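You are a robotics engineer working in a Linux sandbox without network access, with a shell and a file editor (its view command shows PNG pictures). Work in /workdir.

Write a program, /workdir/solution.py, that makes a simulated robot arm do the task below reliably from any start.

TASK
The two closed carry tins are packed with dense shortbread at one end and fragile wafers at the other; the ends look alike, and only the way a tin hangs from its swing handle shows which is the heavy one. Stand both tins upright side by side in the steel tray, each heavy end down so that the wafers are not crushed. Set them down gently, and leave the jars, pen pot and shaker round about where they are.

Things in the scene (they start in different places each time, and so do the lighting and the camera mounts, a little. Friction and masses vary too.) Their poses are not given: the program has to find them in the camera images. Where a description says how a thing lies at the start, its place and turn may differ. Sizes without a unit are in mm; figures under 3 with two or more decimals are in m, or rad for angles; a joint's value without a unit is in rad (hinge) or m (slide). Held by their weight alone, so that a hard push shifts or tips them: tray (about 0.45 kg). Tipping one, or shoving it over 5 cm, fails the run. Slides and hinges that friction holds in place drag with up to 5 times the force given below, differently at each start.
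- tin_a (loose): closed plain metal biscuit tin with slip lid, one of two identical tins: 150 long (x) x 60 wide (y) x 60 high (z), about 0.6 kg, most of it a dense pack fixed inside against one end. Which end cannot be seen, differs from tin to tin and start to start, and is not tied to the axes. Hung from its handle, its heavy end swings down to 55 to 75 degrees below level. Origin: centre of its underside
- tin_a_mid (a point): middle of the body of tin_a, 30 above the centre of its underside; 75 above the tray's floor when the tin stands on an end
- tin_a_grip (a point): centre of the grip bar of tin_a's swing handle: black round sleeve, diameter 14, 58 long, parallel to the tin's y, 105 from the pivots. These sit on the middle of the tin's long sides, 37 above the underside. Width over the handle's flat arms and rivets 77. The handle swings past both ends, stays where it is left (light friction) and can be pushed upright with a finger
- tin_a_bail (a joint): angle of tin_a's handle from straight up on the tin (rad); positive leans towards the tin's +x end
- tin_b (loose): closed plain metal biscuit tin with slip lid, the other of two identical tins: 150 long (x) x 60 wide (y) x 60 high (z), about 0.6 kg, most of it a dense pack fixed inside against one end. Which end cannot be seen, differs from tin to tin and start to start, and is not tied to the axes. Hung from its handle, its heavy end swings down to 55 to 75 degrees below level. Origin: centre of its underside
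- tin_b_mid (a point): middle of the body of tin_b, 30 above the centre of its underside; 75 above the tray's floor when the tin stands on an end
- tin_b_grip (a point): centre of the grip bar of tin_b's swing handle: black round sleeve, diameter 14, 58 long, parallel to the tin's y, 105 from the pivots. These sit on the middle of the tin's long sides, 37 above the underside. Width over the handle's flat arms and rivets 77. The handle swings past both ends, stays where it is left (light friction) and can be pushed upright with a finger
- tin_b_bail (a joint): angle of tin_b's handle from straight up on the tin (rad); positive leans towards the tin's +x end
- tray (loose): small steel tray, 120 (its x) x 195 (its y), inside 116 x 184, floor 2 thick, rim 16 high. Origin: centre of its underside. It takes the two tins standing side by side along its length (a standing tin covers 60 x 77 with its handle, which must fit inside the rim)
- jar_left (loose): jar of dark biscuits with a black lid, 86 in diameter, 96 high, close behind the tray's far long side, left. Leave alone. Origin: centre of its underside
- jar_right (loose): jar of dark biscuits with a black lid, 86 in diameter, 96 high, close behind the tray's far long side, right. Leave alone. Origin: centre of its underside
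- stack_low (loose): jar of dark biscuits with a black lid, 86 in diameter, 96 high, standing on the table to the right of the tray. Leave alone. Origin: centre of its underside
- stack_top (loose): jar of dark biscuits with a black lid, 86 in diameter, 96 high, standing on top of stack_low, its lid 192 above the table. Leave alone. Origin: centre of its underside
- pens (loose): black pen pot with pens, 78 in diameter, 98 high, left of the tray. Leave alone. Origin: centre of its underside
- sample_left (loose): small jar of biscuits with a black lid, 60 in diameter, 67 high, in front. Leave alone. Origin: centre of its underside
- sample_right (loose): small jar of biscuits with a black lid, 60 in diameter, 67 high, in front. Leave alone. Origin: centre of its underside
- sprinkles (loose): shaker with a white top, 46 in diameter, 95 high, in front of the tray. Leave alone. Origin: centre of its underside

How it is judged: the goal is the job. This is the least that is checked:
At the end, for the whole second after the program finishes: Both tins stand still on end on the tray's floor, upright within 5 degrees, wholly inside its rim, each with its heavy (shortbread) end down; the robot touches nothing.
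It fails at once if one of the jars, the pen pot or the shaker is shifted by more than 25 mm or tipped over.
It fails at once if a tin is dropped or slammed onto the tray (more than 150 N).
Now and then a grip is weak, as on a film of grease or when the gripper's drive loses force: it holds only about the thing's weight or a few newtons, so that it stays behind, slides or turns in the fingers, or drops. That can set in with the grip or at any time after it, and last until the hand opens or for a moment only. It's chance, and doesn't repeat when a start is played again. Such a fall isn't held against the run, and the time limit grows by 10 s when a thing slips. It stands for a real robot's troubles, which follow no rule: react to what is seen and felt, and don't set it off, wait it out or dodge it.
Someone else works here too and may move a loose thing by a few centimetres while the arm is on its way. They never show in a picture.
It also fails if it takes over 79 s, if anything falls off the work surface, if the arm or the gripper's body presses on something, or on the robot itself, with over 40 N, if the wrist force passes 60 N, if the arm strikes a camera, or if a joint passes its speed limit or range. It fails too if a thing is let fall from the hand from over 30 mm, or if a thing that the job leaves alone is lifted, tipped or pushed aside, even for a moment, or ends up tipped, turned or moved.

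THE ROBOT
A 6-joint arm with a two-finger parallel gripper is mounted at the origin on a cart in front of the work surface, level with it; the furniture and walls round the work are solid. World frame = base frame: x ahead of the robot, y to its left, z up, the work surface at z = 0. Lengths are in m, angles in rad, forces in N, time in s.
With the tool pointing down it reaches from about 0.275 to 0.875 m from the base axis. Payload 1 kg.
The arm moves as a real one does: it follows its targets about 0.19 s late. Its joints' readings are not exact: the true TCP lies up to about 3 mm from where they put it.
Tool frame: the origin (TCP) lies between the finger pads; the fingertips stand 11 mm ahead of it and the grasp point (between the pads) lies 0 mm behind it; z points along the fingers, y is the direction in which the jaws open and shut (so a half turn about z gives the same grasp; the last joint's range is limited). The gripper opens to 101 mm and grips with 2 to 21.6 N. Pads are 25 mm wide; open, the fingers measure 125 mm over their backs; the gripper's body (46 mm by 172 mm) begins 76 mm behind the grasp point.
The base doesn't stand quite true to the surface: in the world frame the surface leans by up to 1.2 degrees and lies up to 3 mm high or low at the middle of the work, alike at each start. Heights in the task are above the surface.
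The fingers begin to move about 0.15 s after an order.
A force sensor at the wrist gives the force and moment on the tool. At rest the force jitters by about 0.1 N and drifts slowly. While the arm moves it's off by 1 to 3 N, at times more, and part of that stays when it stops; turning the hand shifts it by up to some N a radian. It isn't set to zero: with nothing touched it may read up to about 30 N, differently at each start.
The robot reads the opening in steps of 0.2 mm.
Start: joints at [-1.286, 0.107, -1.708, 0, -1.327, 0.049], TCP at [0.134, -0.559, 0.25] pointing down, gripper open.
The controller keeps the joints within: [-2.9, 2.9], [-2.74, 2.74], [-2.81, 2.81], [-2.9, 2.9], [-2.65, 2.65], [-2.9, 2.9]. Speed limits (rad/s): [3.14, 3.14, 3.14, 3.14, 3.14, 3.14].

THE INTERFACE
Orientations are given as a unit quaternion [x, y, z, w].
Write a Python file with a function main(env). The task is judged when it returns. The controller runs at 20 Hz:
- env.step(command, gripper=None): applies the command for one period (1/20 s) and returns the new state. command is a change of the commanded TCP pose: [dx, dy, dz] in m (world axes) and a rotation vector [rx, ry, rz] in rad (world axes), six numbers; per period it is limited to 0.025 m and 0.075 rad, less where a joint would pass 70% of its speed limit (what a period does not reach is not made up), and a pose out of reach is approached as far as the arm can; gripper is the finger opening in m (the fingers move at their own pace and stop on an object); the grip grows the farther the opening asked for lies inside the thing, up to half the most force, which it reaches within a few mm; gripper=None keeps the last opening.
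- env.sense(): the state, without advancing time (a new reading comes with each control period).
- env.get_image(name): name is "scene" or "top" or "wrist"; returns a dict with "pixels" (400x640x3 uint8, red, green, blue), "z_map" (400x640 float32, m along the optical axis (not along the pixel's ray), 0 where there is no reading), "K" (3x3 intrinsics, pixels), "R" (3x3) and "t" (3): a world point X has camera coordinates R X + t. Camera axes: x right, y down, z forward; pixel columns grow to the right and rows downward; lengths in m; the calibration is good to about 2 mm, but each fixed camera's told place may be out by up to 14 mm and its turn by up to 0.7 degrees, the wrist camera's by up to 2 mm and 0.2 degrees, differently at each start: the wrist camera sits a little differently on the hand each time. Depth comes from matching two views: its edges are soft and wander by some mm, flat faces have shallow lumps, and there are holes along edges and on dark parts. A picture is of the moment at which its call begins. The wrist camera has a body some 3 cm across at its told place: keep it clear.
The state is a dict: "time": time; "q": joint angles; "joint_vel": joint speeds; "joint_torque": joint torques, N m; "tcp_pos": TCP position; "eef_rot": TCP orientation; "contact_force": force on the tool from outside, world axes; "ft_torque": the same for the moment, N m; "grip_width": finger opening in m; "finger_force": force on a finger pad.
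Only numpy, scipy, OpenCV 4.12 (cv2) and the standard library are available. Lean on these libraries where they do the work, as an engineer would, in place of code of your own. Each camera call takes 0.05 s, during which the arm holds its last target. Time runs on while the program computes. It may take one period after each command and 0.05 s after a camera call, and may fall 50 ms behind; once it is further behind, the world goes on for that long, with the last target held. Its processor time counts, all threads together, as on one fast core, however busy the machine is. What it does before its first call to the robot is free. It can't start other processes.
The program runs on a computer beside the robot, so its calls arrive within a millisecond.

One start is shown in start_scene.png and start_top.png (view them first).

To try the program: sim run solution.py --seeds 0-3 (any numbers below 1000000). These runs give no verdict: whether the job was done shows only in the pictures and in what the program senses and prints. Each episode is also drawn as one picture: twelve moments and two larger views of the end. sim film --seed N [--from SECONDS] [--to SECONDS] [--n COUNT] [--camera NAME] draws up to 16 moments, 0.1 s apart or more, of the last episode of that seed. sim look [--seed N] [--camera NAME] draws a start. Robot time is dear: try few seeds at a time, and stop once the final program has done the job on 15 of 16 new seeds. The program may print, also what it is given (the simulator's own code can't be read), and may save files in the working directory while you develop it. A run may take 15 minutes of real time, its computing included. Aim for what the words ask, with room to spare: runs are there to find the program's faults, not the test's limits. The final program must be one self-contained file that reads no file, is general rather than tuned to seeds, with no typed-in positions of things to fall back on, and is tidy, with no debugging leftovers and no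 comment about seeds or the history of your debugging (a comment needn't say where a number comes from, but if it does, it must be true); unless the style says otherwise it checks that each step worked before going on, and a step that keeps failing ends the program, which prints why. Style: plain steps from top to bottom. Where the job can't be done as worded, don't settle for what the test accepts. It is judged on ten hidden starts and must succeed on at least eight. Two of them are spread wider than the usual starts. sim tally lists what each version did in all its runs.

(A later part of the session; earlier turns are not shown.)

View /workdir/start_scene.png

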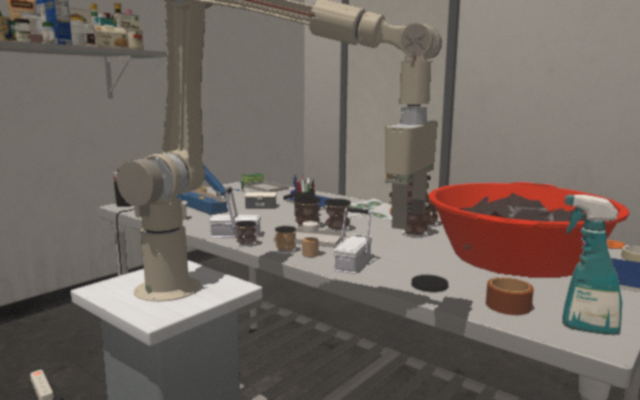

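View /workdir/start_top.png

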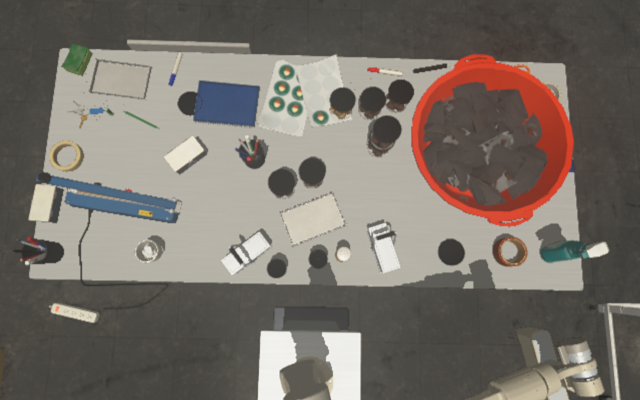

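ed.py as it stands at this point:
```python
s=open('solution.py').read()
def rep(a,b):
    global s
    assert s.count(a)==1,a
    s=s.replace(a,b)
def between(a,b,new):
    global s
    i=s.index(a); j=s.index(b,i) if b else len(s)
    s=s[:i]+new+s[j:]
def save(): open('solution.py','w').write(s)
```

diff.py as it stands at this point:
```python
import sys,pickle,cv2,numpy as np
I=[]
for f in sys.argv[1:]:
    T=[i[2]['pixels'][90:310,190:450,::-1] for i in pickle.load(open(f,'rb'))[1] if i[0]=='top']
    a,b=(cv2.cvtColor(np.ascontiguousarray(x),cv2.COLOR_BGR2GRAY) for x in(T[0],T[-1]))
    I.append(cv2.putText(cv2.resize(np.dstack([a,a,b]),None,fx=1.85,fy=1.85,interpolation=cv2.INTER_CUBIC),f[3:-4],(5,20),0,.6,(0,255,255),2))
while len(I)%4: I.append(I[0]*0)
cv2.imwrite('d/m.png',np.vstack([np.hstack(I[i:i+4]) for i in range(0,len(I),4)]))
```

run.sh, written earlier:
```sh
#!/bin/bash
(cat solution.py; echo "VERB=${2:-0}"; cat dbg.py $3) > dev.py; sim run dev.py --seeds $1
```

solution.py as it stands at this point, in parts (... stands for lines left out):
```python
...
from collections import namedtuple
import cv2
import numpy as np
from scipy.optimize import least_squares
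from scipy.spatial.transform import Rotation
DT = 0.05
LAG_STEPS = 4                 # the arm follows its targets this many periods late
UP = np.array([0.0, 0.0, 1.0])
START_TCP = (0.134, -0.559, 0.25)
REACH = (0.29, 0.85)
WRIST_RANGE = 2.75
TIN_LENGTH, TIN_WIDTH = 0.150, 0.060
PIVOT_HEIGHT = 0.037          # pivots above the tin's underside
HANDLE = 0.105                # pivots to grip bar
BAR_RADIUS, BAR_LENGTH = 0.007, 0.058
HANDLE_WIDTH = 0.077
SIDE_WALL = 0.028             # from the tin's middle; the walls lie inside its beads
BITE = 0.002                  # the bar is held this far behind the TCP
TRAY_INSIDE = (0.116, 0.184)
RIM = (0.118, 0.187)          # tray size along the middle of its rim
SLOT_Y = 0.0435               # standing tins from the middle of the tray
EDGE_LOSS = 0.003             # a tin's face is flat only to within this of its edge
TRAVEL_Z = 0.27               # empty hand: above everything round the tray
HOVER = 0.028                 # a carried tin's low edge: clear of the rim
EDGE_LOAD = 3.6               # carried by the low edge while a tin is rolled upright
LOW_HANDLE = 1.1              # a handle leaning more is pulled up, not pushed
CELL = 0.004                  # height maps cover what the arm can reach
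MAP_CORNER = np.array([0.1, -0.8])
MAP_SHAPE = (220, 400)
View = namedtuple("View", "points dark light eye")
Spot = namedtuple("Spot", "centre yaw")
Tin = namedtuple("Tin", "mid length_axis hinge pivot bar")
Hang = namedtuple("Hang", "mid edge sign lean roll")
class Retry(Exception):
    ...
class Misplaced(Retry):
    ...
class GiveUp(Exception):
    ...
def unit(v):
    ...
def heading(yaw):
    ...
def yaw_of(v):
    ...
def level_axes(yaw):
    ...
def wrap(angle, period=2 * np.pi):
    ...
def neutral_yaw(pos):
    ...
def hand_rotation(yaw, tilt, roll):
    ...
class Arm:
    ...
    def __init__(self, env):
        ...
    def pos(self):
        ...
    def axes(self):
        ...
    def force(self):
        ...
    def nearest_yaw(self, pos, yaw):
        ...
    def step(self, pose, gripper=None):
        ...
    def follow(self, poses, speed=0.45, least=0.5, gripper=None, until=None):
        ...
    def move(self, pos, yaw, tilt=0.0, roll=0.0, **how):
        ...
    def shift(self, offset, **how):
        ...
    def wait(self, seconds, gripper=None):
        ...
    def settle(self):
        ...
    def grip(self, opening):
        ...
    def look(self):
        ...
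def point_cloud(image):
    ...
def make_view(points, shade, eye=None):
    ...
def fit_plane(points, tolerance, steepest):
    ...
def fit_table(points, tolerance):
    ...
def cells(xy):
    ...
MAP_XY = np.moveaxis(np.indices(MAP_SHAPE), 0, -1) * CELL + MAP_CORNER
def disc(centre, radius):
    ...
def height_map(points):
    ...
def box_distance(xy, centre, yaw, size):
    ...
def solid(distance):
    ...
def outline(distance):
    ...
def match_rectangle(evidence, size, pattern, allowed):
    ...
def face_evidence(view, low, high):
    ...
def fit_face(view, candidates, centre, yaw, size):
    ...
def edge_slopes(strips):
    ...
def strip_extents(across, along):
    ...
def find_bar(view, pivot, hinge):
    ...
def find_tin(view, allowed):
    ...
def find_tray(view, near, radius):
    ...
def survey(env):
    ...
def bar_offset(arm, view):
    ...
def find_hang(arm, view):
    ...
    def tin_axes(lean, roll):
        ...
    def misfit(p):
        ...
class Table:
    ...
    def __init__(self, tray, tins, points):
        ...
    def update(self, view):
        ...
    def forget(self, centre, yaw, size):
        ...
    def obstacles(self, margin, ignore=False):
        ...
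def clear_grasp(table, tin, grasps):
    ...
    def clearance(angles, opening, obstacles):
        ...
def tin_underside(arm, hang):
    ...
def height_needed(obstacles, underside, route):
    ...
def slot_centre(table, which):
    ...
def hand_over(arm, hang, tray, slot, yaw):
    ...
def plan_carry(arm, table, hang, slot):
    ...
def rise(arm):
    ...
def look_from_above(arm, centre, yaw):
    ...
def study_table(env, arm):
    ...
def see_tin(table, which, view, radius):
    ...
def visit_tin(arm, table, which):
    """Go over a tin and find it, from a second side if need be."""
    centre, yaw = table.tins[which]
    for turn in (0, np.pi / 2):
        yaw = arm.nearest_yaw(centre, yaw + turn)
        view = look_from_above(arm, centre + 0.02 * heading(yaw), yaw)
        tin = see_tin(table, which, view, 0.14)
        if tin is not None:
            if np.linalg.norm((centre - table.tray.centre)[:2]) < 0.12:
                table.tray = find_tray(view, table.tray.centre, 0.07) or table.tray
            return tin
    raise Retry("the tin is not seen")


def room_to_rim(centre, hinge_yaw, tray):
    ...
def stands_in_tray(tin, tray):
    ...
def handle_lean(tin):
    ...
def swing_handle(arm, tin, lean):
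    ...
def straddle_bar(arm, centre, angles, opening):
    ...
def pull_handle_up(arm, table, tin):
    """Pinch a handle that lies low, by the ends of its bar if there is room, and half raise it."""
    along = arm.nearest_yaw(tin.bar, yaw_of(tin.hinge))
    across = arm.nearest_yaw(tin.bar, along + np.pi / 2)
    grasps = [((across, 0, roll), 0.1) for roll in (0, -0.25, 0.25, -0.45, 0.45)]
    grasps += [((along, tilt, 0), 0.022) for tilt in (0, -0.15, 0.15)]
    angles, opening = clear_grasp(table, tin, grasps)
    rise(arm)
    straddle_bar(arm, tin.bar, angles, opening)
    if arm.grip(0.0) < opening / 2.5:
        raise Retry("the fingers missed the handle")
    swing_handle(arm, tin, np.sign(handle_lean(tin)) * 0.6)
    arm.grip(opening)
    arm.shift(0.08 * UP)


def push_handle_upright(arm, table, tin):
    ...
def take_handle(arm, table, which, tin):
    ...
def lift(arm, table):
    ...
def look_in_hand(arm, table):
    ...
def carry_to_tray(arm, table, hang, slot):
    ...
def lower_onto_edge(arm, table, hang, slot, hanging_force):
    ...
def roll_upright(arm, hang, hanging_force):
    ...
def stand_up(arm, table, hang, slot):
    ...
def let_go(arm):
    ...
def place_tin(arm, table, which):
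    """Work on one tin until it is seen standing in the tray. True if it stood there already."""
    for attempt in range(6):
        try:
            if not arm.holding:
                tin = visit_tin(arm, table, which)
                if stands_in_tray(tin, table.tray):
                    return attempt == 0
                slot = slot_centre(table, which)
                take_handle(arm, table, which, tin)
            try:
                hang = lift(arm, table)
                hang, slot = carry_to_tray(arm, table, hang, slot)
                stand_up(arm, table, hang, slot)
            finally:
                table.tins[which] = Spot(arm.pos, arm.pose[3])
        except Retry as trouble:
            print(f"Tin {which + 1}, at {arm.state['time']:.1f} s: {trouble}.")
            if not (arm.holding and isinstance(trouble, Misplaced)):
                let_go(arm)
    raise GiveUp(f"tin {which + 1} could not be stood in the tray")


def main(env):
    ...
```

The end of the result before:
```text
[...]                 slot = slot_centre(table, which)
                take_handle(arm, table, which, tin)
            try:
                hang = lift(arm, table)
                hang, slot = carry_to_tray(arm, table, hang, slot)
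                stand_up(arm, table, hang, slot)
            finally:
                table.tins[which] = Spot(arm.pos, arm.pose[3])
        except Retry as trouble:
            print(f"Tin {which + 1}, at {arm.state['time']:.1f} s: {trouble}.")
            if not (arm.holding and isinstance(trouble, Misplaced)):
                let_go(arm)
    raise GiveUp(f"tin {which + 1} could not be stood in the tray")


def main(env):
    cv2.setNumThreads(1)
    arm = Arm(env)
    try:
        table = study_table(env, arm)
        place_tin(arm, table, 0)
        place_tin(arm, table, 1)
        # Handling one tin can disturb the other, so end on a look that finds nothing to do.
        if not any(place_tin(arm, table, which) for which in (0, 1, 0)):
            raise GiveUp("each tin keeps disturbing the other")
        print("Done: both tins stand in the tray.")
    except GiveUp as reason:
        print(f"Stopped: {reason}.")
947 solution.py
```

```bash
cd /workdir; python3 - <<'E'
from ed import *
rep("    arm.shift(0.08 * UP)\n","    rise(arm)\n")
rep("view, 0.14)","view, 0.17)")
rep('''                    return attempt == 0
''','''                    gap = room_to_rim(tin.mid, yaw_of(tin.hinge), table.tray)
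                    print(f"Tin {which + 1} stands in the tray, {1000 * gap:.0f} mm from the rim.")
                    return attempt == 0
''')
save()
E
sed -n '1,/^def rise/p' solution.py
```

```bash
cd /workdir; mkdir -p old; mv d/r*.pkl old/; bash run.sh 20-27 | grep -v "drawn\|printed\|stands in"; python3 diff.py d/r*.pkl
```

View /workdir/d/m.png

```text
"""Stand two carry tins on their heavy ends in the tray.

Each tin is lifted by its handle, so that its heavy end swings down, is lowered
until the low edge of that end meets the tray, and is rolled upright over it.
All poses are in the table frame (z = 0 on the surface); units are m, rad, N, s.
"""
from collections import namedtuple

import cv2
import numpy as np
from scipy.optimize import least_squares
from scipy.spatial.transform import Rotation

DT = 0.05
LAG_STEPS = 4                 # the arm follows its targets this many periods late
UP = np.array([0.0, 0.0, 1.0])
START_TCP = (0.134, -0.559, 0.25)
REACH = (0.29, 0.85)
WRIST_RANGE = 2.75

TIN_LENGTH, TIN_WIDTH = 0.150, 0.060
PIVOT_HEIGHT = 0.037          # pivots above the tin's underside
HANDLE = 0.105                # pivots to grip bar
BAR_RADIUS, BAR_LENGTH = 0.007, 0.058
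HANDLE_WIDTH = 0.077
SIDE_WALL = 0.028             # from the tin's middle; the walls lie inside its beads
BITE = 0.002                  # the bar is held this far behind the TCP
TRAY_INSIDE = (0.116, 0.184)
RIM = (0.118, 0.187)          # tray size along the middle of its rim
SLOT_Y = 0.0435               # standing tins from the middle of the tray
EDGE_LOSS = 0.003             # a tin's face is flat only to within this of its edge

TRAVEL_Z = 0.27               # empty hand: above everything round the tray
HOVER = 0.028                 # a carried tin's low edge: clear of the rim
EDGE_LOAD = 3.6               # carried by the low edge while a tin is rolled upright
LOW_HANDLE = 1.1              # a handle leaning more is pulled up, not pushed
CELL = 0.004                  # height maps cover what the arm can reach
MAP_CORNER = np.array([0.1, -0.8])
MAP_SHAPE = (220, 400)

View = namedtuple("View", "points dark light eye")
Spot = namedtuple("Spot", "centre yaw")
Tin = namedtuple("Tin", "mid length_axis hinge pivot bar")
Hang = namedtuple("Hang", "mid edge sign lean roll")


class Retry(Exception):
    """A step did not work, but the tin can be tried again."""


class Misplaced(Retry):
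    """Setting down went wrong, but the tin is still held and can be lifted again."""


class GiveUp(Exception):
    """The job cannot go on."""


def unit(v):
    return v / np.linalg.norm(v)


def heading(yaw):
    return np.array([np.cos(yaw), np.sin(yaw), 0.0])


def yaw_of(v):
    return np.arctan2(v[1], v[0])


def level_axes(yaw):
    return Rotation.from_euler("z", yaw).as_matrix()


def wrap(angle, period=2 * np.pi):
    return (angle + period / 2) % period - period / 2


# ---------------------------------------------------------------- the arm

def neutral_yaw(pos):
    """Hand yaw at pos with the last joint in the middle of its range."""
    return yaw_of(pos) + 0.055


def hand_rotation(yaw, tilt, roll):
    return Rotation.from_euler("xyz", [np.pi + tilt, roll, yaw])


class Arm:
    """Moves the hand. A pose is (x, y, z, yaw, tilt about the bar, roll about the jaws)."""

    def __init__(self, env):
        self.env = env
        self.state = env.sense()
        self.frame, self.origin = np.eye(3), np.zeros(3)
        self.pose = np.r_[START_TCP, yaw_of(self.axes[:, 0]), 0.0, 0.0]
        self.target = np.array(START_TCP), hand_rotation(*self.pose[3:])
        self.holding = False
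        self.empty = self.force  # the wrist's reading with nothing in the hand

    @property
    def pos(self):
        return (self.state["tcp_pos"] - self.origin) @ self.frame

    @property
    def axes(self):
        return self.frame.T @ Rotation.from_quat(self.state["eef_rot"]).as_matrix()

    @property
    def force(self):
        return self.state["contact_force"] @ self.frame

    def nearest_yaw(self, pos, yaw):
        """Of yaw and its half turn, the nearer one that is comfortable for the wrist at pos."""
        middle = neutral_yaw(pos)
        wanted = middle + np.clip(0.8 * (self.pose[3] - middle), -0.7, 0.7)
        return wanted + wrap(yaw - wanted, np.pi)

    def step(self, pose, gripper=None):
        pos = self.frame @ pose[:3] + self.origin
        rot = Rotation.from_matrix(self.frame) * hand_rotation(*pose[3:])
        command = np.r_[pos - self.target[0], (rot * self.target[1].inv()).as_rotvec()]
        self.state = self.env.step(command, gripper)
        self.pose, self.target = np.array(pose), (pos, rot)
        if self.holding and self.state["grip_width"] < BAR_RADIUS:
            self.holding = False
            raise Retry("the handle slipped out of the fingers")

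    def follow(self, poses, speed=0.45, least=0.5, gripper=None, until=None):
        """Run smoothly through poses; True if stopped early by until()."""
        path = np.vstack([self.pose, poses])
        change = np.diff(path, axis=0)
        swing = np.diff(np.arctan2(path[:, 1], path[:, 0]))
        cost = np.max([np.linalg.norm(change[:, :3], axis=1) / speed,
                       np.linalg.norm(change[:, 3:], axis=1) / 1.4,
                       np.abs(change[:, 3] - swing) / 1.8], axis=0)
        clock = np.r_[0, np.cumsum(cost + 1e-9)]
        count = int(np.ceil(max(clock[-1] * np.pi / 2, least) / DT))
        for k in range(1, count + 1):
            now = clock[-1] * (1 - np.cos(np.pi * k / count)) / 2
            self.step(np.array([np.interp(now, clock, c) for c in path.T]), gripper)
            if until is not None and until():
                return True
        return False

    def move(self, pos, yaw, tilt=0.0, roll=0.0, **how):
        return self.follow([np.r_[pos, yaw, tilt, roll]], **how)

    def shift(self, offset, **how):
        return self.follow([self.pose + np.r_[offset, 0, 0, 0]], **how)

    def wait(self, seconds, gripper=None):
        """Hold still and return the mean force meanwhile."""
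        forces = []
        for _ in range(round(seconds / DT)):
            self.step(self.pose, gripper)
            forces.append(self.force)
        return np.mean(forces, axis=0)

    def settle(self):
        self.wait(0.15)
        for _ in range(14):
            if np.abs(self.state["joint_vel"]).max() < 0.012:
                break
            self.step(self.pose)

    def grip(self, opening):
        """Order an opening and return the one at which the fingers stop."""
        self.wait(0.3, opening)
        for _ in range(20):
            before = self.state["grip_width"]
            self.step(self.pose)
            if abs(self.state["grip_width"] - before) < 0.0005:
                break
        return self.state["grip_width"]

    def look(self):
        """What the wrist camera sees, without the hand itself."""
        self.state = self.env.sense()
        image = self.env.get_image("wrist")
        points, shade = point_cloud(image)
        points = (points - np.float32(self.origin)) @ np.float32(self.frame)
        x, y, z = ((points - np.float32(self.pos)) @ np.float32(self.axes)).T
        keep = (z > 0.018) | (np.abs(x) > np.where(z > -0.02, 0.017, 0.045)) | (np.abs(y) > 0.11)
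        eye = (-image["t"] @ image["R"] - self.origin) @ self.frame
        return make_view(points[keep], shade[keep], eye)


# ---------------------------------------------------------------- seeing

def point_cloud(image):
    """World points and their brightness, less those smeared across depth edges."""
    z, K = image["z_map"], image["K"]
    box = np.ones((3, 3), np.uint8)
    jump = cv2.dilate(z, box) - cv2.erode(np.where(z > 0, z, np.float32(9)), box)
    good = (z > 0) & (jump < 0.04 * z)
    v, u = np.nonzero(good)
    rays = np.float32([(u - K[0, 2]) / K[0, 0], (v - K[1, 2]) / K[1, 1], np.ones(len(u))])
    points = ((rays * z[good]).T - np.float32(image["t"])) @ np.float32(image["R"])
    return points, cv2.cvtColor(image["pixels"], cv2.COLOR_RGB2GRAY)[good]


def make_view(points, shade, eye=None):
    """Drop what lies below the table, and mark what may be black and what may be metal."""
    keep = points[:, 2] > -0.05
    points, shade = points[keep], shade[keep]
    shade = shade / np.percentile(shade[::20], 75)
    return View(points, shade < 0.45, shade > 0.33, eye)


def fit_plane(points, tolerance, steepest):
    """Point on and upward normal of the plane that most of the points lie in."""
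    rng = np.random.default_rng(0)
    points = np.float64(points[::len(points) // 3000 + 1])
    a, b, c = points[rng.integers(len(points), size=(3, 80))]
    normals = np.cross(b - a, c - a)
    normals /= np.linalg.norm(normals, axis=1, keepdims=True) + 1e-15
    votes = (np.abs(points @ normals.T - (a * normals).sum(1)) < tolerance).sum(0)
    best = np.argmax(votes * (np.abs(normals[:, 2]) > np.cos(steepest)))
    origin, normal = a[best], normals[best]
    for _ in range(3):
        near = points[np.abs((points - origin) @ normal) < tolerance]
        origin = near.mean(0)
        normal = np.linalg.eigh((near - origin).T @ (near - origin))[1][:, 0]
    return origin, normal if normal[2] > 0 else -normal


def fit_table(points, tolerance):
    """Axes and origin of the table frame."""
    near = (np.abs(points[:, 2]) < 0.045) & (points[:, 0] > REACH[0])
    on_table, normal = fit_plane(points[near], tolerance, 0.1)
    frame = Rotation.from_rotvec(np.cross(UP, normal)).as_matrix()
    return frame, normal * (on_table @ normal)


def cells(xy):
    index = np.rint((xy[..., :2] - MAP_CORNER) / CELL).astype(int)
    return (np.clip(index[..., 0], 0, MAP_SHAPE[0] - 1),
            np.clip(index[..., 1], 0, MAP_SHAPE[1] - 1))


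MAP_XY = np.moveaxis(np.indices(MAP_SHAPE), 0, -1) * CELL + MAP_CORNER


def disc(centre, radius):
    return np.linalg.norm(MAP_XY - centre[:2], axis=2) < radius


def height_map(points):
    """Highest point in each cell; -1 where nothing was seen."""
    heights = np.full(MAP_SHAPE[0] * MAP_SHAPE[1], -1, np.float32)
    np.maximum.at(heights, np.ravel_multi_index(cells(points), MAP_SHAPE),
                  np.float32(points[:, 2]))
    return heights.reshape(MAP_SHAPE)


def box_distance(xy, centre, yaw, size):
    """How far outside (+) or inside (-) a rectangle each point lies."""
    local = np.abs((xy[..., :2] - centre[:2]) @ level_axes(yaw)[:2, :2])
    return np.maximum(local[..., 0] - size[0] / 2, local[..., 1] - size[1] / 2)


def solid(distance):
    inside, around = distance < 0, (distance > 0.003) & (distance < 0.016)
    return (inside / inside.sum() - around / around.sum()) / 2


def outline(distance):
    on = np.exp(-(distance / 0.004) ** 2)
    beside = (distance < 0.014) & (np.abs(distance) > 0.007)
    return on / on.sum() - beside / beside.sum()


def match_rectangle(evidence, size, pattern, allowed):
    """Score, centre and yaw of the rectangle that suits a map best."""
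    half = int((np.hypot(*size) / 2 + 0.02) / CELL)
    grid = (np.moveaxis(np.indices((2 * half + 1,) * 2), 0, -1) - half) * CELL
    col, row, cols, rows = cv2.boundingRect(np.uint8(allowed))
    part = np.pad(np.float32(evidence), half)[row:row + rows + 2 * half, col:col + cols + 2 * half]
    mask = np.uint8(allowed[row:row + rows, col:col + cols])
    found = []
    for yaw in np.radians(np.arange(0, 90 if size[0] == size[1] else 180, 4)):
        template = np.float32(pattern(box_distance(grid, np.zeros(2), yaw, size)))
        _, score, _, (j, i) = cv2.minMaxLoc(cv2.matchTemplate(part, template, cv2.TM_CCORR), mask)
        found.append((score, np.r_[MAP_XY[row + i, col + j], 0.0], yaw))
    return max(found, key=lambda f: f[0])


def face_evidence(view, low, high):
    """+1 where something light is seen between two heights, -1 where it is lower."""
    z = view.points[:, 2]
    everything = height_map(view.points[z < high])
    light = height_map(view.points[(z > low) & (z < high) & view.light])
    return np.select([light > 0, everything > -1], [1.0, -1.0], -0.3)


def fit_face(view, candidates, centre, yaw, size):
    """Centre and axes of a tin's upward face, roughly at centre and yaw; or None."""
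    distance = box_distance(candidates, centre, yaw, size)
    if (distance < 0).sum() < 300:
        return None
    origin, normal = fit_plane(candidates[distance < 0], 0.002, 0.9)
    points = view.points[box_distance(view.points, centre, yaw, size) < 0.015] - origin
    points = points[np.abs(points @ normal) < 0.0025]
    along = unit(np.cross(heading(yaw + np.pi / 2), normal))
    for _ in range(3):
        axes = np.c_[along, np.cross(normal, along), normal]
        x, y, _ = (points @ axes).T
        ends, sides = strip_extents(y, x), strip_extents(x, y)
        if min(len(ends), len(sides)) < 3:
            return None
        along = unit(along + np.median(np.r_[edge_slopes(sides), -edge_slopes(ends)]) * axes[:, 1])

    # Where the face looks short, part of it is hidden: trust the edge that the camera sees past.
    eye = (view.eye - origin) @ axes
    behind = (view.points[::2] - origin) @ axes
    behind = behind[behind[:, 2] < -0.005]
    past = eye[:2] + (behind[:, :2] - eye[:2]) * eye[2] / (eye[2] - behind[:, 2:])
    for k, strips in enumerate((ends, sides)):
        low = np.percentile(strips[:, 1], 35) - EDGE_LOSS
        high = np.percentile(strips[:, 2], 65) + EDGE_LOSS
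        if not -0.032 < high - low - size[k] < 0.012:
            return None
        middle = (low + high) / 2
        if high - low < size[k] - 0.006:
            band = past[np.abs(past[:, 1 - k]) < 0.025, k]
            open_low, open_high = (np.sum(np.abs(band - edge) < 0.006) for edge in (low, high))
            middle = low + size[k] / 2 if open_low > open_high else high - size[k] / 2
        origin = origin + middle * axes[:, k]
    return origin, axes


def edge_slopes(strips):
    i, j = np.triu_indices(len(strips), len(strips) // 3)
    return ((strips[j, 1:] - strips[i, 1:]) / (strips[j, :1] - strips[i, :1])).ravel()


def strip_extents(across, along):
    """Cut points into strips; a row (place, start, end) for each well filled one."""
    strip = np.rint(across / 0.005)
    names, counts = np.unique(strip, return_counts=True)
    full = names[counts > max(0.4 * counts.max(initial=0), 10)]
    return np.array([[0.005 * s, *np.sort(along[strip == s])[[2, -3]]] for s in full])


def find_bar(view, pivot, hinge):
    """Centre of the black bar that swings round the hinge, and its point count."""
    side = unit(np.cross(hinge, UP))
    top = np.cross(side, hinge)
    points = view.points[view.dark & (view.points[:, 2] > 0.008)] - pivot
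    x, y, z = (points @ np.c_[side, hinge, top]).T
    ring = (np.abs(y) < 0.028) & (np.abs(np.hypot(x, z) - HANDLE) < 0.04)
    section = np.c_[x, z][ring]
    section = section[::len(section) // 600 + 1]
    if len(section) < 30:
        return None, 0
    apart = np.linalg.norm(section[:, None] - section, axis=2)
    votes = (apart < 0.009).sum(1) - 2 * ((apart > 0.013) & (apart < 0.022)).sum(1)
    votes[np.abs(np.linalg.norm(section, axis=1) - HANDLE) > 0.022] = 0
    if votes.max() < 15:
        return None, 0
    x, z = section[apart[votes.argmax()] < 0.012].mean(0)
    return pivot + x * side + (z - 0.7 * BAR_RADIUS) * top, votes.max() * ring.sum() / len(section)


def find_tin(view, allowed):
    """The lying, standing or leaning tin within the allowed cells, or None."""
    lying, standing = (TIN_LENGTH, TIN_WIDTH), (TIN_WIDTH, TIN_WIDTH)
    z, options = view.points[:, 2], []
    for size, low, high, doubt in ((lying, 0.048, 0.095, 0), (standing, 0.138, 0.17, 0),
                                   (lying, 0.03, 0.165, 0.15)):
        score, centre, yaw = match_rectangle(face_evidence(view, low, high), size, solid, allowed)
        options.append((score - doubt, view.points[(z > low) & (z < high)], centre, yaw, size))
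    for score, candidates, centre, yaw, size in sorted(options, key=lambda o: -o[0]):
        face = fit_face(view, candidates, centre, yaw, size) if score > 0.35 else None
        if face is not None:
            break
    else:
        return None
    top, (along, across, normal) = face[0], face[1].T
    if size == lying:
        pivot = top - (TIN_WIDTH - PIVOT_HEIGHT) * normal
        return Tin(top - TIN_WIDTH / 2 * normal, along, across, pivot, find_bar(view, pivot, across)[0])
    mid = top - TIN_LENGTH / 2 * normal
    hinge = max((along, across), key=lambda h: find_bar(view, mid, h)[1])
    return Tin(mid, normal, hinge, mid, find_bar(view, mid, hinge)[0])


def find_tray(view, near, radius):
    """The tray, from the ridge its rim makes in the wrist camera's depth, or None."""
    points = view.points[disc(near, radius + 0.13)[cells(view.points)]]
    heights = height_map(points)
    tall = cv2.dilate(np.uint8((heights > 0.024) & (heights < 0.05)), np.ones((3, 3))) > 0
    ground = np.median(heights[np.abs(heights) < 0.01])
    ridge = np.clip((heights - ground - 0.002) / 0.005, 0, 1) * ~tall * (heights < 0.024)
    score, centre, yaw = match_rectangle(ridge, RIM, outline, disc(near, radius))
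    above = points[:, 2] - ground
    distance = box_distance(points, centre, yaw, RIM)
    rim = points[(above > 0.006) & (above < 0.02) & (np.abs(distance) < 0.01) & ~tall[cells(points)]]
    floor = points[(distance < -0.012) & (above < 0.008), 2]
    if score < 0.25 or len(rim) < 200 or len(floor) < 200:
        return None
    x, y, yaw = least_squares(lambda p: box_distance(rim, p, p[2], RIM), [*centre[:2], yaw],
                              loss="soft_l1", f_scale=0.001, x_scale=[1, 1, 10]).x
    return Spot(np.array([x, y, np.median(floor)]), wrap(yaw, np.pi))


def survey(env):
    """From the top camera: rough places of the tins and the tray, and all points."""
    image = env.get_image("top")
    points, shade = point_cloud(image)
    frame, origin = fit_table(points, 0.005)
    points = (points - origin) @ frame
    view = make_view(points, shade)
    reachable = disc(np.zeros(2), REACH[1]) & ~disc(np.zeros(2), REACH[0])

    # Tins: light rectangles of their size and height, best first.
    lids, allowed, tins = face_evidence(view, 0.045, 0.075), reachable.copy(), []
    for _ in range(4):
        score, centre, yaw = match_rectangle(lids, (TIN_LENGTH, TIN_WIDTH), solid, allowed)
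        allowed &= box_distance(MAP_XY, centre, yaw, (TIN_LENGTH, TIN_WIDTH)) > 0.03
        x, y, z = ((view.points[view.dark] - centre - PIVOT_HEIGHT * UP) @ level_axes(yaw)).T
        bar = (np.abs(y) < 0.03) & (np.abs(np.hypot(x, z) - HANDLE) < 0.02) & (z > 0)
        tins.append((score + 0.2 * min(bar.sum() / 25, 1), centre, yaw))
    tins.sort(key=lambda t: -t[0])

    # Tray: a thin dark outline on level ground, the likelier for being near the tins.
    pixels = (np.dstack([MAP_XY, np.full(MAP_SHAPE, 0.01)]) @ frame.T + origin) @ image["R"].T
    pixels = (pixels + image["t"]) @ image["K"].T
    grey = np.log(np.float32(cv2.cvtColor(image["pixels"], cv2.COLOR_RGB2GRAY)) + 10)
    lines = cv2.morphologyEx(grey, cv2.MORPH_BLACKHAT, np.ones((5, 5)))
    lines = cv2.remap(lines, np.float32(pixels[..., :2] / pixels[..., 2:]), None, cv2.INTER_LINEAR)
    lines = np.clip(lines / 0.15, 0, 1) * (height_map(view.points) < 0.03)
    allowed, trays = reachable.copy(), []
    for _ in range(3):
        trays.append(match_rectangle(lines, RIM, outline, allowed))
        allowed &= ~disc(trays[-1][1], 0.08)
    between = (tins[0][1] + tins[1][1]) / 2
    trays.sort(key=lambda t: 0.5 * np.linalg.norm(t[1] - between) - t[0])
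    return [Spot(*t[1:]) for t in tins[:2]], [Spot(*t[1:]) for t in trays], view.points


def bar_offset(arm, view):
    """How far the hand must move, along the bar and in height, to hold it in the middle."""
    x, y, z = ((view.points[view.dark] - arm.pos) @ arm.axes).T
    bar = (np.abs(x) < 0.05) & (np.abs(y) < 0.009) & (np.abs(z) < 0.022)
    if bar.sum() < 150:
        raise Retry("the bar is not between the fingers")
    along = np.percentile(x[bar], 1) + BAR_LENGTH / 2
    deep = np.polyval(np.polyfit(x[bar], z[bar], 1), along) + 0.9 * BAR_RADIUS + BITE
    return arm.axes @ [along, 0, deep]


def find_hang(arm, view):
    """How the tin hangs in the hand, from a fit of its outline to the depth points."""
    axes = level_axes(arm.pose[3])
    local = (view.points - arm.pos) @ axes
    local = local[(np.abs(local[:, 0]) < 0.06) & (view.points[:, 2] > 0.025) & view.light
                  & (np.hypot(local[:, 1], local[:, 2] + HANDLE) < 0.11) & (local[:, 2] < -0.018)]
    middle = local[(np.abs(local[:, 0]) < 0.018) & (local[:, 2] > -0.14)]
    if len(middle) < 500:
        raise Retry("no tin is seen hanging from the hand")
    middle = middle[::len(middle) // 500 + 1]

    def tin_axes(lean, roll):
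        return Rotation.from_euler("xy", [lean, roll]).as_matrix()

    def misfit(p):
        _, y, z = np.abs((middle - [0, p[0], p[1]]) @ tin_axes(p[2], p[3])).T
        return np.maximum(y - TIN_WIDTH / 2, z - TIN_LENGTH / 2)

    guesses = [(HANDLE * np.sin(swing), slip - HANDLE * np.cos(swing), lean, 0.0)
               for lean in np.linspace(-0.8, 0.8, 11) for swing in np.linspace(-0.36, 0.36, 9)
               for slip in (-0.009, -0.003, 0.003)]
    guess = min(guesses, key=lambda p: np.minimum(np.abs(misfit(p)), 0.008).sum())
    fit = least_squares(misfit, guess, loss="cauchy", f_scale=0.001, x_scale=[1, 1, 20, 20],
                        max_nfev=30)
    if np.sum(np.abs(fit.fun) < 0.003) < max(0.4 * len(middle), 0.7 * np.sum(fit.fun < 0.012)):
        raise Retry("what hangs from the hand does not look like a tin")
    y, z, lean, roll = fit.x

    # The side wall that faces the camera fixes where the tin is along the bar.
    _, b, c = ((local - [0, y, z]) @ tin_axes(lean, roll)).T
    wall = (np.abs(b) < 0.025) & (np.abs(c) < 0.068) & (np.abs(local[:, 1]) > 0.007)
    wall &= np.abs(local[:, 0] - local[:, 2] * np.sin(roll) - SIDE_WALL) < 0.014
    if wall.sum() > 150:
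        swap = [1, 2, 0]
        on_wall, normal = (v[[2, 0, 1]] for v in fit_plane(local[wall][:, swap], 0.002, 0.5))
        roll = -np.arcsin(normal[2])
        x = on_wall[0] + (z - on_wall[2]) * np.tan(roll) - SIDE_WALL
    else:
        x = z * np.tan(roll)
    _, across, length = (axes @ tin_axes(lean, roll)).T
    mid = arm.pos + axes @ [x, y, z]
    sign = 1 if lean > 0 else -1
    edge = mid - length * TIN_LENGTH / 2 - sign * across * TIN_WIDTH / 2
    return Hang(mid, edge, sign, abs(lean), roll)


# ---------------------------------------------------------------- keeping clear

class Table:
    """What is known of the table: the tray, the two tins and a map of heights."""

    def __init__(self, tray, tins, points):
        self.tray, self.tins = tray, tins
        self.heights = np.maximum(height_map(points), 0)

    def update(self, view):
        seen = height_map(view.points)
        self.heights = np.where(seen > -1, seen, self.heights)

    def forget(self, centre, yaw, size):
        self.heights[box_distance(MAP_XY, centre, yaw, size) < 0] = 0

    def obstacles(self, margin, ignore=False):
        """Heights of everything taller than the tray, widened by a margin."""
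        width = 2 * round(margin / CELL) + 1
        tall = np.uint8((self.heights > 0.024) & np.logical_not(ignore))
        tall &= cv2.boxFilter(tall, -1, (3, 3), normalize=False) > 2
        return cv2.dilate(self.heights * tall,
                          cv2.getStructuringElement(cv2.MORPH_ELLIPSE, (width, width)))


def clear_grasp(table, tin, grasps):
    """The first (hand angles, opening) with ample room at the bar, else the roomiest."""
    hinge_yaw = yaw_of(tin.hinge)
    own = box_distance(MAP_XY, tin.mid, hinge_yaw, (0.088, 0.17)) < 0
    own |= box_distance(MAP_XY, (tin.mid + tin.bar) / 2, hinge_yaw,
                        (0.088, np.linalg.norm((tin.bar - tin.mid)[:2]) + 0.03)) < 0
    body = [(x, y, -0.076) for x in (-0.023, 0, 0.023) for y in np.linspace(-0.086, 0.086, 19)]
    camera = [(x, y, -0.115) for x in (0.05, 0.075, 0.1) for y in (-0.015, 0.01, 0.035)]

    def clearance(angles, opening, obstacles):
        fingers = [(x, s * (opening / 2 + 0.01 + 0.3 * max(back, 0)), -back) for s in (-1, 1)
                   for x in (-0.012, 0, 0.012) for back in np.linspace(-0.011, 0.07, 8)]
        points = tin.bar + hand_rotation(*angles).apply(body + camera + fingers)
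        below = obstacles[cells(points)]
        return np.min(points[:, 2] - below, where=below > 0, initial=0.015)

    for margin in (0.008, 0.004, 0):
        obstacles = table.obstacles(margin, own)
        rooms = [clearance(*grasp, obstacles) for grasp in grasps]
        if max(rooms) > 0.002:
            return grasps[np.argmax(rooms)]
    raise Retry("there is no room for the hand at the handle")


def tin_underside(arm, hang):
    """Points under the hanging tin: x, y from the hand, z above the tin's low edge."""
    edge = (hang.edge - arm.pos) @ level_axes(arm.pose[3]) * [1, 1, 0]
    sin, cos = np.sin(hang.lean), np.cos(hang.lean)
    section = [(-d * sin, d * cos) for d in np.linspace(0, TIN_LENGTH, 9)]
    section += [(d * cos, d * sin) for d in np.linspace(0.015, TIN_WIDTH, 4)]
    return edge + [(x, hang.sign * y, z) for y, z in section
                   for x in np.linspace(-HANDLE_WIDTH / 2, HANDLE_WIDTH / 2, 5)]


def height_needed(obstacles, underside, route):
    """Least height of the tin's low edge along rows of (x, y, yaw); below 0 if all is clear."""
    xy = (route[:, :1] + 1j * route[:, 1:2]
          + np.exp(1j * route[:, 2:]) * (underside[:, 0] + 1j * underside[:, 1]))
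    below = obstacles[cells(np.dstack([xy.real, xy.imag]))]
    return np.max(below + 0.02 - underside[:, 2], where=below > 0, initial=-1)


def slot_centre(table, which):
    """Where a tin is to stand: on its own side of the tray, midway in the room there."""
    axes = level_axes(table.tray.yaw)
    own, other = ((table.tins[k].centre - table.tray.centre) @ axes for k in (which, 1 - which))
    if abs(other[0]) < TRAY_INSIDE[0] / 2 and abs(other[1]) < TRAY_INSIDE[1] / 2:
        y = -np.sign(other[1]) * (TRAY_INSIDE[1] / 2 + HANDLE_WIDTH / 2 - abs(other[1])) / 2
    else:
        y = np.sign(own[1] - other[1]) * SLOT_Y
    return np.array([0.0, y, 0.0])


def hand_over(arm, hang, tray, slot, yaw):
    """Hand (x, y, yaw) near the given yaw from which the tin rolls up into the slot."""
    yaw += wrap(tray.yaw + np.pi / 2 - yaw, np.pi)
    edge = (hang.edge - arm.pos) @ level_axes(arm.pose[3])
    standing = edge + [0, hang.sign * TIN_WIDTH / 2, 0]
    return np.r_[(tray.centre + level_axes(tray.yaw) @ slot - level_axes(yaw) @ standing)[:2], yaw]


def plan_carry(arm, table, hang, slot):
    """A low, short route to just outside the slot, its height, and the slot to use."""
    underside = tin_underside(arm, hang)
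    round_tray = table.obstacles(0.012, box_distance(MAP_XY, *table.tray, RIM) < 0)
    beside_other = box_distance(hang.mid, *table.tray, RIM) < 0.04
    obstacles = np.maximum(round_tray, table.obstacles(0 if beside_other else 0.012))
    start, plans = arm.pose[[0, 1, 3]], []
    u = np.linspace(0, 1, 41)[:, None]
    bends = [0 * UP] + [r * heading(k * np.pi / 4) for r in (0.04, 0.08, 0.13) for k in range(8)]
    for quarter in (-np.pi / 2, np.pi / 2):
        # The leaning tin overhangs one long side of the tray: find room for it.
        yaw, choices = neutral_yaw(table.tray.centre) + quarter, []
        for x in (0.0, -0.007, 0.007, -0.014, 0.014):
            goal = hand_over(arm, hang, table.tray, [x, slot[1], 0], yaw)
            choices.append((max(height_needed(round_tray, underside, goal[None]), 0), abs(x), x))
        overlap, _, x = min(choices)
        goal = hand_over(arm, hang, table.tray, [x, slot[1] + 0.014 * np.sign(slot[1]), 0], yaw)
        for bend in bends:
            for first, last in ((0, 1), (0, 0.6), (0.3, 0.8)):
                route = start + u * (goal - start) + np.sin(np.pi * u) * bend
                turned = (1 - np.cos(np.pi * np.clip((u - first) / (last - first), 0, 1))) / 2
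                route[:, 2:] = start[2] + (u if last == 1 else turned) * (goal[2] - start[2])
                radius = np.hypot(*route.T[:2])
                if (radius.min() < REACH[0] or radius.max() > REACH[1]
                        or np.abs(route[:, 2] - neutral_yaw(route.T)).max() > WRIST_RANGE):
                    continue
                height = max(height_needed(obstacles, underside, route), HOVER)
                cost = (20 * overlap + height + abs(x) + 0.15 * np.linalg.norm(bend)
                        + 0.008 * abs(goal[2] - start[2]) * (1 if last == 1 else 2.5))
                plans.append((cost, route, height, np.array([x, slot[1], 0])))
    if not plans:
        raise GiveUp("no route to the tray is within the arm's reach")
    return min(plans, key=lambda p: p[0])[1:]


# ---------------------------------------------------------------- the steps

def rise(arm):
```

```text
seed 20: ran (45.39 s, 0.64 s of it while the program computed)
  peaks (forces smoothed over 0.04 s; joint_speed as a share of its limit): {'wrist_N': 5.95, 'joint_speed': 0.37}
      6.5 clear_grasp [1.5521 0.     0.     0.036 ] [0.5617 0.2338 0.0284] yaw 1.552 lz 0.005 bar (33, 105)
     12.5 plan_carry h 0.028 slot [0.     0.0435 0.    ] turn 0.05 lean 24
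       in tray [-0.0002  0.0438  0.0744] skew 0.5 tilt 1.4
     24.7 clear_grasp [-0.5504  0.      0.      0.036 ] [ 0.4485 -0.2379  0.03  ] yaw -0.550 lz 0.005 bar (34, 105)
     30.6 plan_carry h 0.028 slot [ 0.     -0.0434  0.    ] turn 2.15 lean 29
       in tray [ 0.0001 -0.0415  0.0743] skew 0.0 tilt 1.5
       in tray [-0.0006  0.0448  0.0746] skew -0.0 tilt 1.4
    Done: both tins stand in the tray.
    END 40.95
    d/r18666824.pkl
seed 21: ran (45.25 s, 0.8 s of it while the program computed)
  peaks (forces smoothed over 0.04 s; joint_speed as a share of its limit): {'wrist_N': 6.29, 'joint_speed': 0.51}
      5.9 clear_grasp [-0.4768  0.      0.      0.036 ] [0.5171 0.2755 0.0291] yaw -0.477 lz -0.000 bar (22, 105)
     11.7 plan_carry h 0.028 slot [0.     0.0435 0.    ] turn 1.72 lean 34
       in tray [0.002  0.0456 0.0749] skew 0.2 tilt 1.5
     24.3 clear_grasp [-0.3662  0.      0.      0.036 ] [ 0.4673 -0.2205  0.0296] yaw -0.366 lz -0.001 bar (27, 105)
     30.4 plan_carry h 0.028 slot [ 0.     -0.0425  0.    ] turn 1.62 lean 33
       in tray [ 0.0016 -0.0392  0.0745] skew 0.8 tilt 1.5
       in tray [0.0018 0.0459 0.0746] skew -0.2 tilt 1.4
    Done: both tins stand in the tray.
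    END 40.4917
    d/r18667345.pkl
seed 22: ran (40.66 s, 0.71 s of it while the program computed)
  peaks (forces smoothed over 0.04 s; joint_speed as a share of its limit): {'wrist_N': 6.57, 'joint_speed': 0.47}
      5.8 clear_grasp [-0.3764  0.      0.      0.036 ] [ 0.4152 -0.1949  0.0301] yaw -0.376 lz 0.002 bar (22, 105)
     11.2 plan_carry h 0.028 slot [ 0.     -0.0435  0.    ] turn -1.06 lean 28
       in tray [-0.0009 -0.0435  0.0747] skew 0.9 tilt 1.4
     22.4 clear_grasp [-0.8207  0.      0.      0.036 ] [0.4868 0.2666 0.029 ] yaw -0.821 lz -0.001 bar (13, 106)
     27.4 plan_carry h 0.028 slot [-0.007   0.0435  0.    ] turn -0.62 lean 25
       in tray [-0.0082  0.0418  0.0746] skew -0.2 tilt 1.4
       in tray [-0.0014 -0.0436  0.0748] skew 0.4 tilt 1.3
    Done: both tins stand in the tray.
    END 36.3167
    d/r18671554.pkl
seed 23: ran (46.6 s, 0.8 s of it while the program computed)
  peaks (forces smoothed over 0.04 s; joint_speed as a share of its limit): {'wrist_N': 6.43, 'joint_speed': 0.53}
      5.8 clear_grasp [-1.1713  0.      0.      0.036 ] [0.5724 0.1984 0.0294] yaw -1.171 lz -0.001 bar (16, 106)
     11.0 plan_carry h 0.093 slot [0.     0.0435 0.    ] turn 2.44 lean 29
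       in tray [-0.0015  0.0444  0.0752] skew 0.6 tilt 1.7
     26.5 clear_grasp [-0.8714  0.      0.      0.036 ] [ 0.4896 -0.2827  0.0305] yaw -0.871 lz 0.004 bar (4, 107)
     31.4 plan_carry h 0.028 slot [ 0.007  -0.0431  0.    ] turn 2.14 lean 37
       in tray [ 0.0085 -0.0418  0.075 ] skew 0.9 tilt 1.4
       in tray [-0.001   0.0443  0.0753] skew -0.4 tilt 1.6
    Done: both tins stand in the tray.
    END 42.1833
    d/r18671005.pkl
seed 24: ran (43.31 s, 0.76 s of it while the program computed)
  peaks (forces smoothed over 0.04 s; joint_speed as a share of its limit): {'wrist_N': 7.11, 'joint_speed': 0.46}
      6.3 clear_grasp [0.4744 0.     0.     0.036 ] [ 0.4161 -0.225   0.0305] yaw 0.474 lz 0.003 bar (36, 105)
     12.2 plan_carry h 0.077 slot [ 0.     -0.0435  0.    ] turn 1.11 lean 15
       in tray [-0.0025 -0.0437  0.0748] skew 0.3 tilt 1.4
     24.5 clear_grasp [1.6003 0.     0.     0.036 ] [0.5136 0.2459 0.0288] yaw -1.541 lz -0.004 bar (23, 105)
     29.8 plan_carry h 0.028 slot [0.014  0.0434 0.    ] turn -0.01 lean 32
       in tray [0.0148 0.046  0.0745] skew 0.3 tilt 1.5
       in tray [-0.002  -0.0429  0.0747] skew -0.1 tilt 1.4
    Done: both tins stand in the tray.
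    END 38.9167
    d/r18723744.pkl
seed 25: ran (44.23 s, 0.73 s of it while the program computed)
  peaks (forces smoothed over 0.04 s; joint_speed as a share of its limit): {'wrist_N': 6.67, 'joint_speed': 0.5}
      6.2 clear_grasp [-0.1373  0.      0.      0.036 ] [0.3707 0.3396 0.0273] yaw -0.137 lz -0.008 bar (27, 106)
     11.8 plan_carry h 0.028 slot [0.     0.0435 0.    ] turn -1.53 lean 34
       in tray [0.0018 0.0423 0.0744] skew -0.3 tilt 1.1
     25.7 clear_grasp [0.4192 0.     0.     0.036 ] [ 0.4619 -0.2208  0.0305] yaw 0.419 lz 0.003 bar (22, 106)
     31.0 plan_carry h 0.028 slot [ 0.     -0.0441  0.    ] turn 1.05 lean 16
       in tray [ 0.0037 -0.0445  0.0746] skew 0.5 tilt 1.7
       in tray [0.0021 0.0435 0.0746] skew -0.7 tilt 1.2
    Done: both tins stand in the tray.
    END 39.725
    d/r18724796.pkl
seed 26: ran (41.78 s, 0.82 s of it while the program computed)
  peaks (forces smoothed over 0.04 s; joint_speed as a share of its limit): {'wrist_N': 6.8, 'joint_speed': 0.54}
      6.1 clear_grasp [-0.9775  0.      0.      0.036 ] [0.4993 0.1843 0.0281] yaw -0.977 lz 0.001 bar (2, 106)
     11.0 plan_carry h 0.028 slot [0.     0.0435 0.    ] turn -0.42 lean 32
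       in tray [0.0005 0.0421 0.0742] skew 1.6 tilt 1.7
     21.9 clear_grasp [-1.0961  0.      0.      0.036 ] [ 0.4044 -0.2301  0.0294] yaw -1.096 lz 0.007 bar (23, 105)
     27.4 plan_carry h 0.028 slot [ 0.     -0.0442  0.    ] turn -0.30 lean 31
       in tray [ 0.0001 -0.0452  0.0739] skew 0.1 tilt 1.8
       in tray [-0.      0.0421  0.0738] skew 0.8 tilt 1.6
    Done: both tins stand in the tray.
    END 37.2083
    d/r18721913.pkl
seed 27: ran (46.59 s, 0.64 s of it while the program computed)
  peaks (forces smoothed over 0.04 s; joint_speed as a share of its limit): {'wrist_N': 6.4, 'joint_speed': 0.55}
      6.2 clear_grasp [1.2431 0.     0.     0.036 ] [ 0.4687 -0.2097  0.0289] yaw 1.243 lz 0.000 bar (31, 104)
     12.1 plan_carry h 0.050 slot [ 0.     -0.0435  0.    ] turn 0.20 lean 25
       in tray [-0.0004 -0.0429  0.0738] skew -0.2 tilt 1.3
     24.0 clear_grasp [2.5943 0.     0.     0.036 ] [0.5603 0.232  0.0286] yaw -0.547 lz 0.004 bar (15, 106)
     29.2 plan_carry h 0.028 slot [0.007  0.0438 0.    ] turn -4.30 lean 37
       in tray [0.0062 0.0431 0.0738] skew 1.5 tilt 1.1
       in tray [ 0.0002 -0.0441  0.074 ] skew -1.3 tilt 1.6
    Done: both tins stand in the tray.
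    END 42.5
    d/r18727341.pkl
8 run
```

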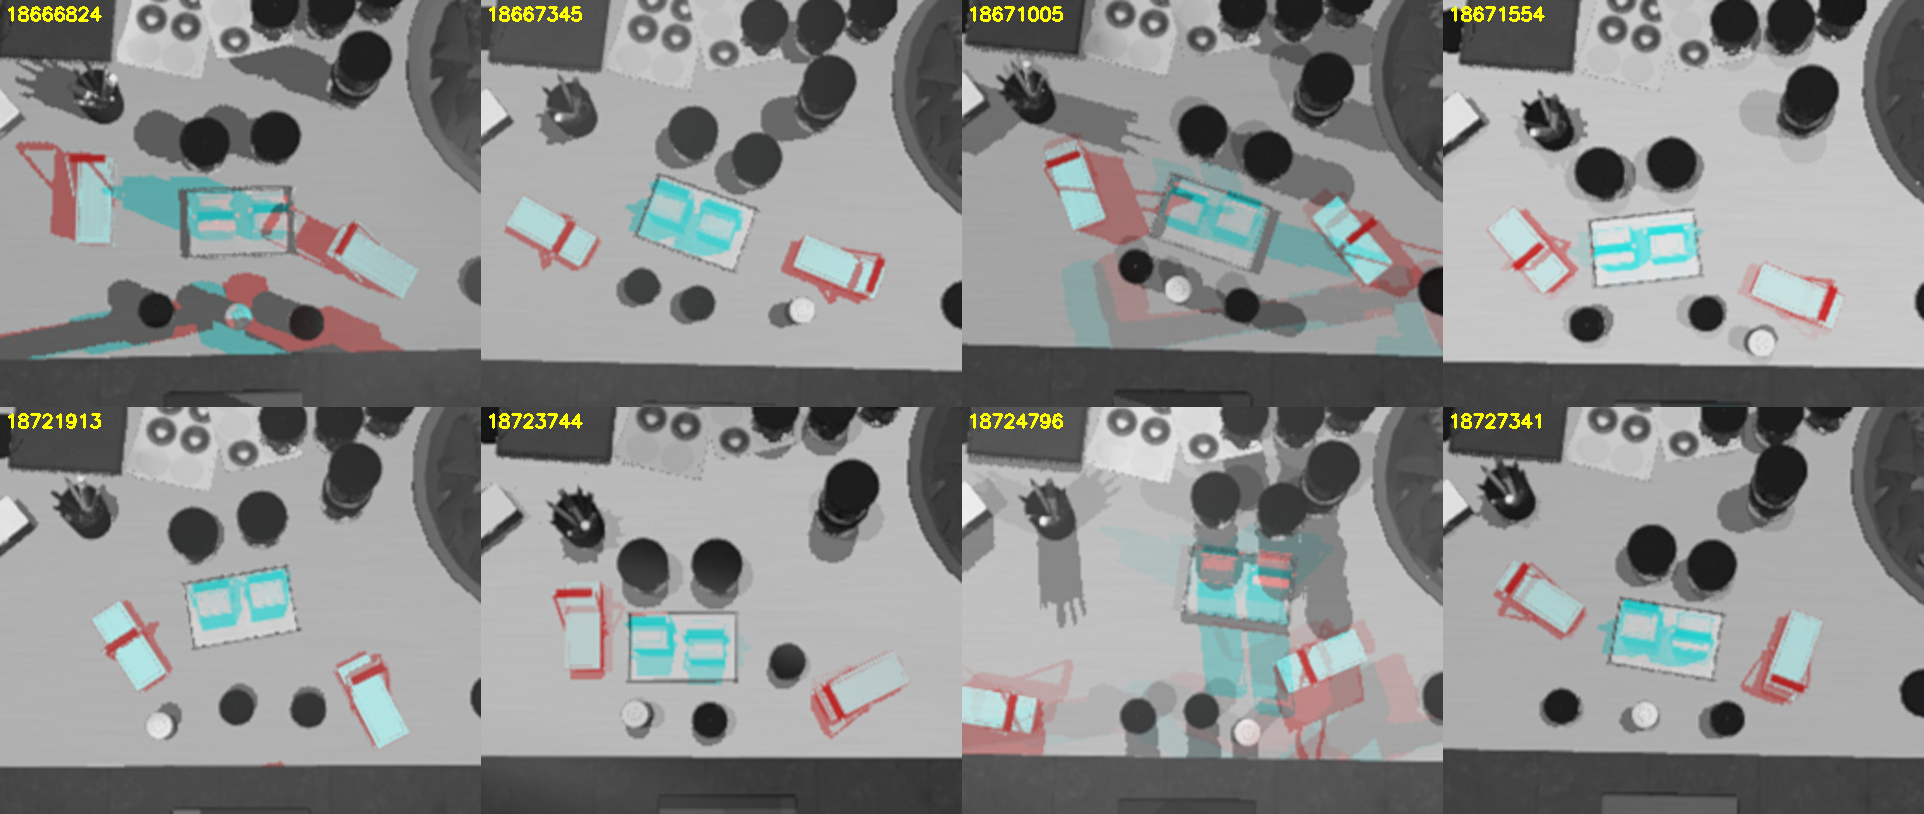

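```bash
cd /workdir; python3 - <<'E'
from ed import *
between("View = namedtuple","\n\nclass Retry",'''# Points, masks of those that may be black or metal, and the camera's place.
View = namedtuple("View", "points dark light eye")
Spot = namedtuple("Spot", "centre yaw")
# A tin at rest; hinge is the direction of the handle's axis, bar is None if unseen.
Tin = namedtuple("Tin", "mid length_axis hinge pivot bar")
# A held tin: its low edge, the side of the hand towards which it rolls upright,
# and its angles from upright about the bar (lean) and about the jaws (roll).
Hang = namedtuple("Hang", "mid edge sign lean roll")
''')
rep("def solid(distance):\n",'def solid(distance):\n    """Template weights for a filled rectangle."""\n')
rep("def outline(distance):\n",'def outline(distance):\n    """Template weights for a rectangle drawn as a thin line."""\n')
rep('''        swap = [1, 2, 0]
        on_wall, normal = (v[[2, 0, 1]] for v in fit_plane(local[wall][:, swap], 0.002, 0.5))
        roll = -np.arcsin(normal[2])
        x = on_wall[0] + (z - on_wall[2]) * np.tan(roll) - SIDE_WALL
''','''        (_, wall_z, wall_x), (_, normal_z, _) = fit_plane(local[wall][:, [1, 2, 0]], 0.002, 0.5)
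        roll = -np.arcsin(normal_z)
        x = wall_x + (z - wall_z) * np.tan(roll) - SIDE_WALL
''')
save()
E
cat > i.py <<'E'
_st=study_table
def study_table(env,arm):
    t=_st(env,arm)
    t.tins=[Spot(s.centre+[.035,-.03,0],s.yaw+.3) for s in t.tins]; t.tray=Spot(t.tray.centre+[-.02,.025,0],t.tray.yaw+.1)
    return t
_ru=roll_upright; _k=[0]
def roll_upright(*a):
    _ru(*a); _k[0]+=1
    if _k[0]==1: raise Misplaced('FORCED')
E
bash run.sh 30 0 i.py
```

```text
seed 30: ran (57.63 s, 0.78 s of it while the program computed)
  peaks (forces smoothed over 0.04 s; joint_speed as a share of its limit): {'wrist_N': 6.57, 'joint_speed': 0.56}
  printed:
      9.1 clear_grasp [1.5833 0.     0.     0.036 ] [0.4159 0.3382 0.0271] yaw -1.558 lz -0.005 bar (9, 106)
     14.1 plan_carry h 0.028 slot [0.     0.0435 0.    ] turn 0.17 lean 15
     16.9 plan_carry h 0.028 slot [0.     0.0435 0.    ] turn -0.10 lean 16
    Tin 1, at 22.4 s: FORCED.
     23.7 plan_carry h 0.028 slot [0.     0.0435 0.    ] turn 0.00 lean 20
       in tray [0.0002 0.0455 0.0746] skew 0.6 tilt 1.3
    Tin 1 stands in the tray, 8 mm from the rim.
     36.2 clear_grasp [-1.6607  0.      0.      0.036 ] [ 0.4717 -0.2849  0.0307] yaw 1.481 lz -0.002 bar (2, 106)
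     41.0 plan_carry h 0.028 slot [ 0.     -0.0425  0.    ] turn 3.31 lean 35
       in tray [ 0.0017 -0.0395  0.0747] skew 0.5 tilt 1.0
    Tin 2 stands in the tray, 14 mm from the rim.
       in tray [0.0006 0.0451 0.0746] skew 0.7 tilt 1.3
    Tin 1 stands in the tray, 8 mm from the rim.
    Done: both tins stand in the tray.
    END 53.0917
    d/r18832032.pkl
seed 30 drawn, picture: /workdir/pics/film_37_30.png
1 run
```

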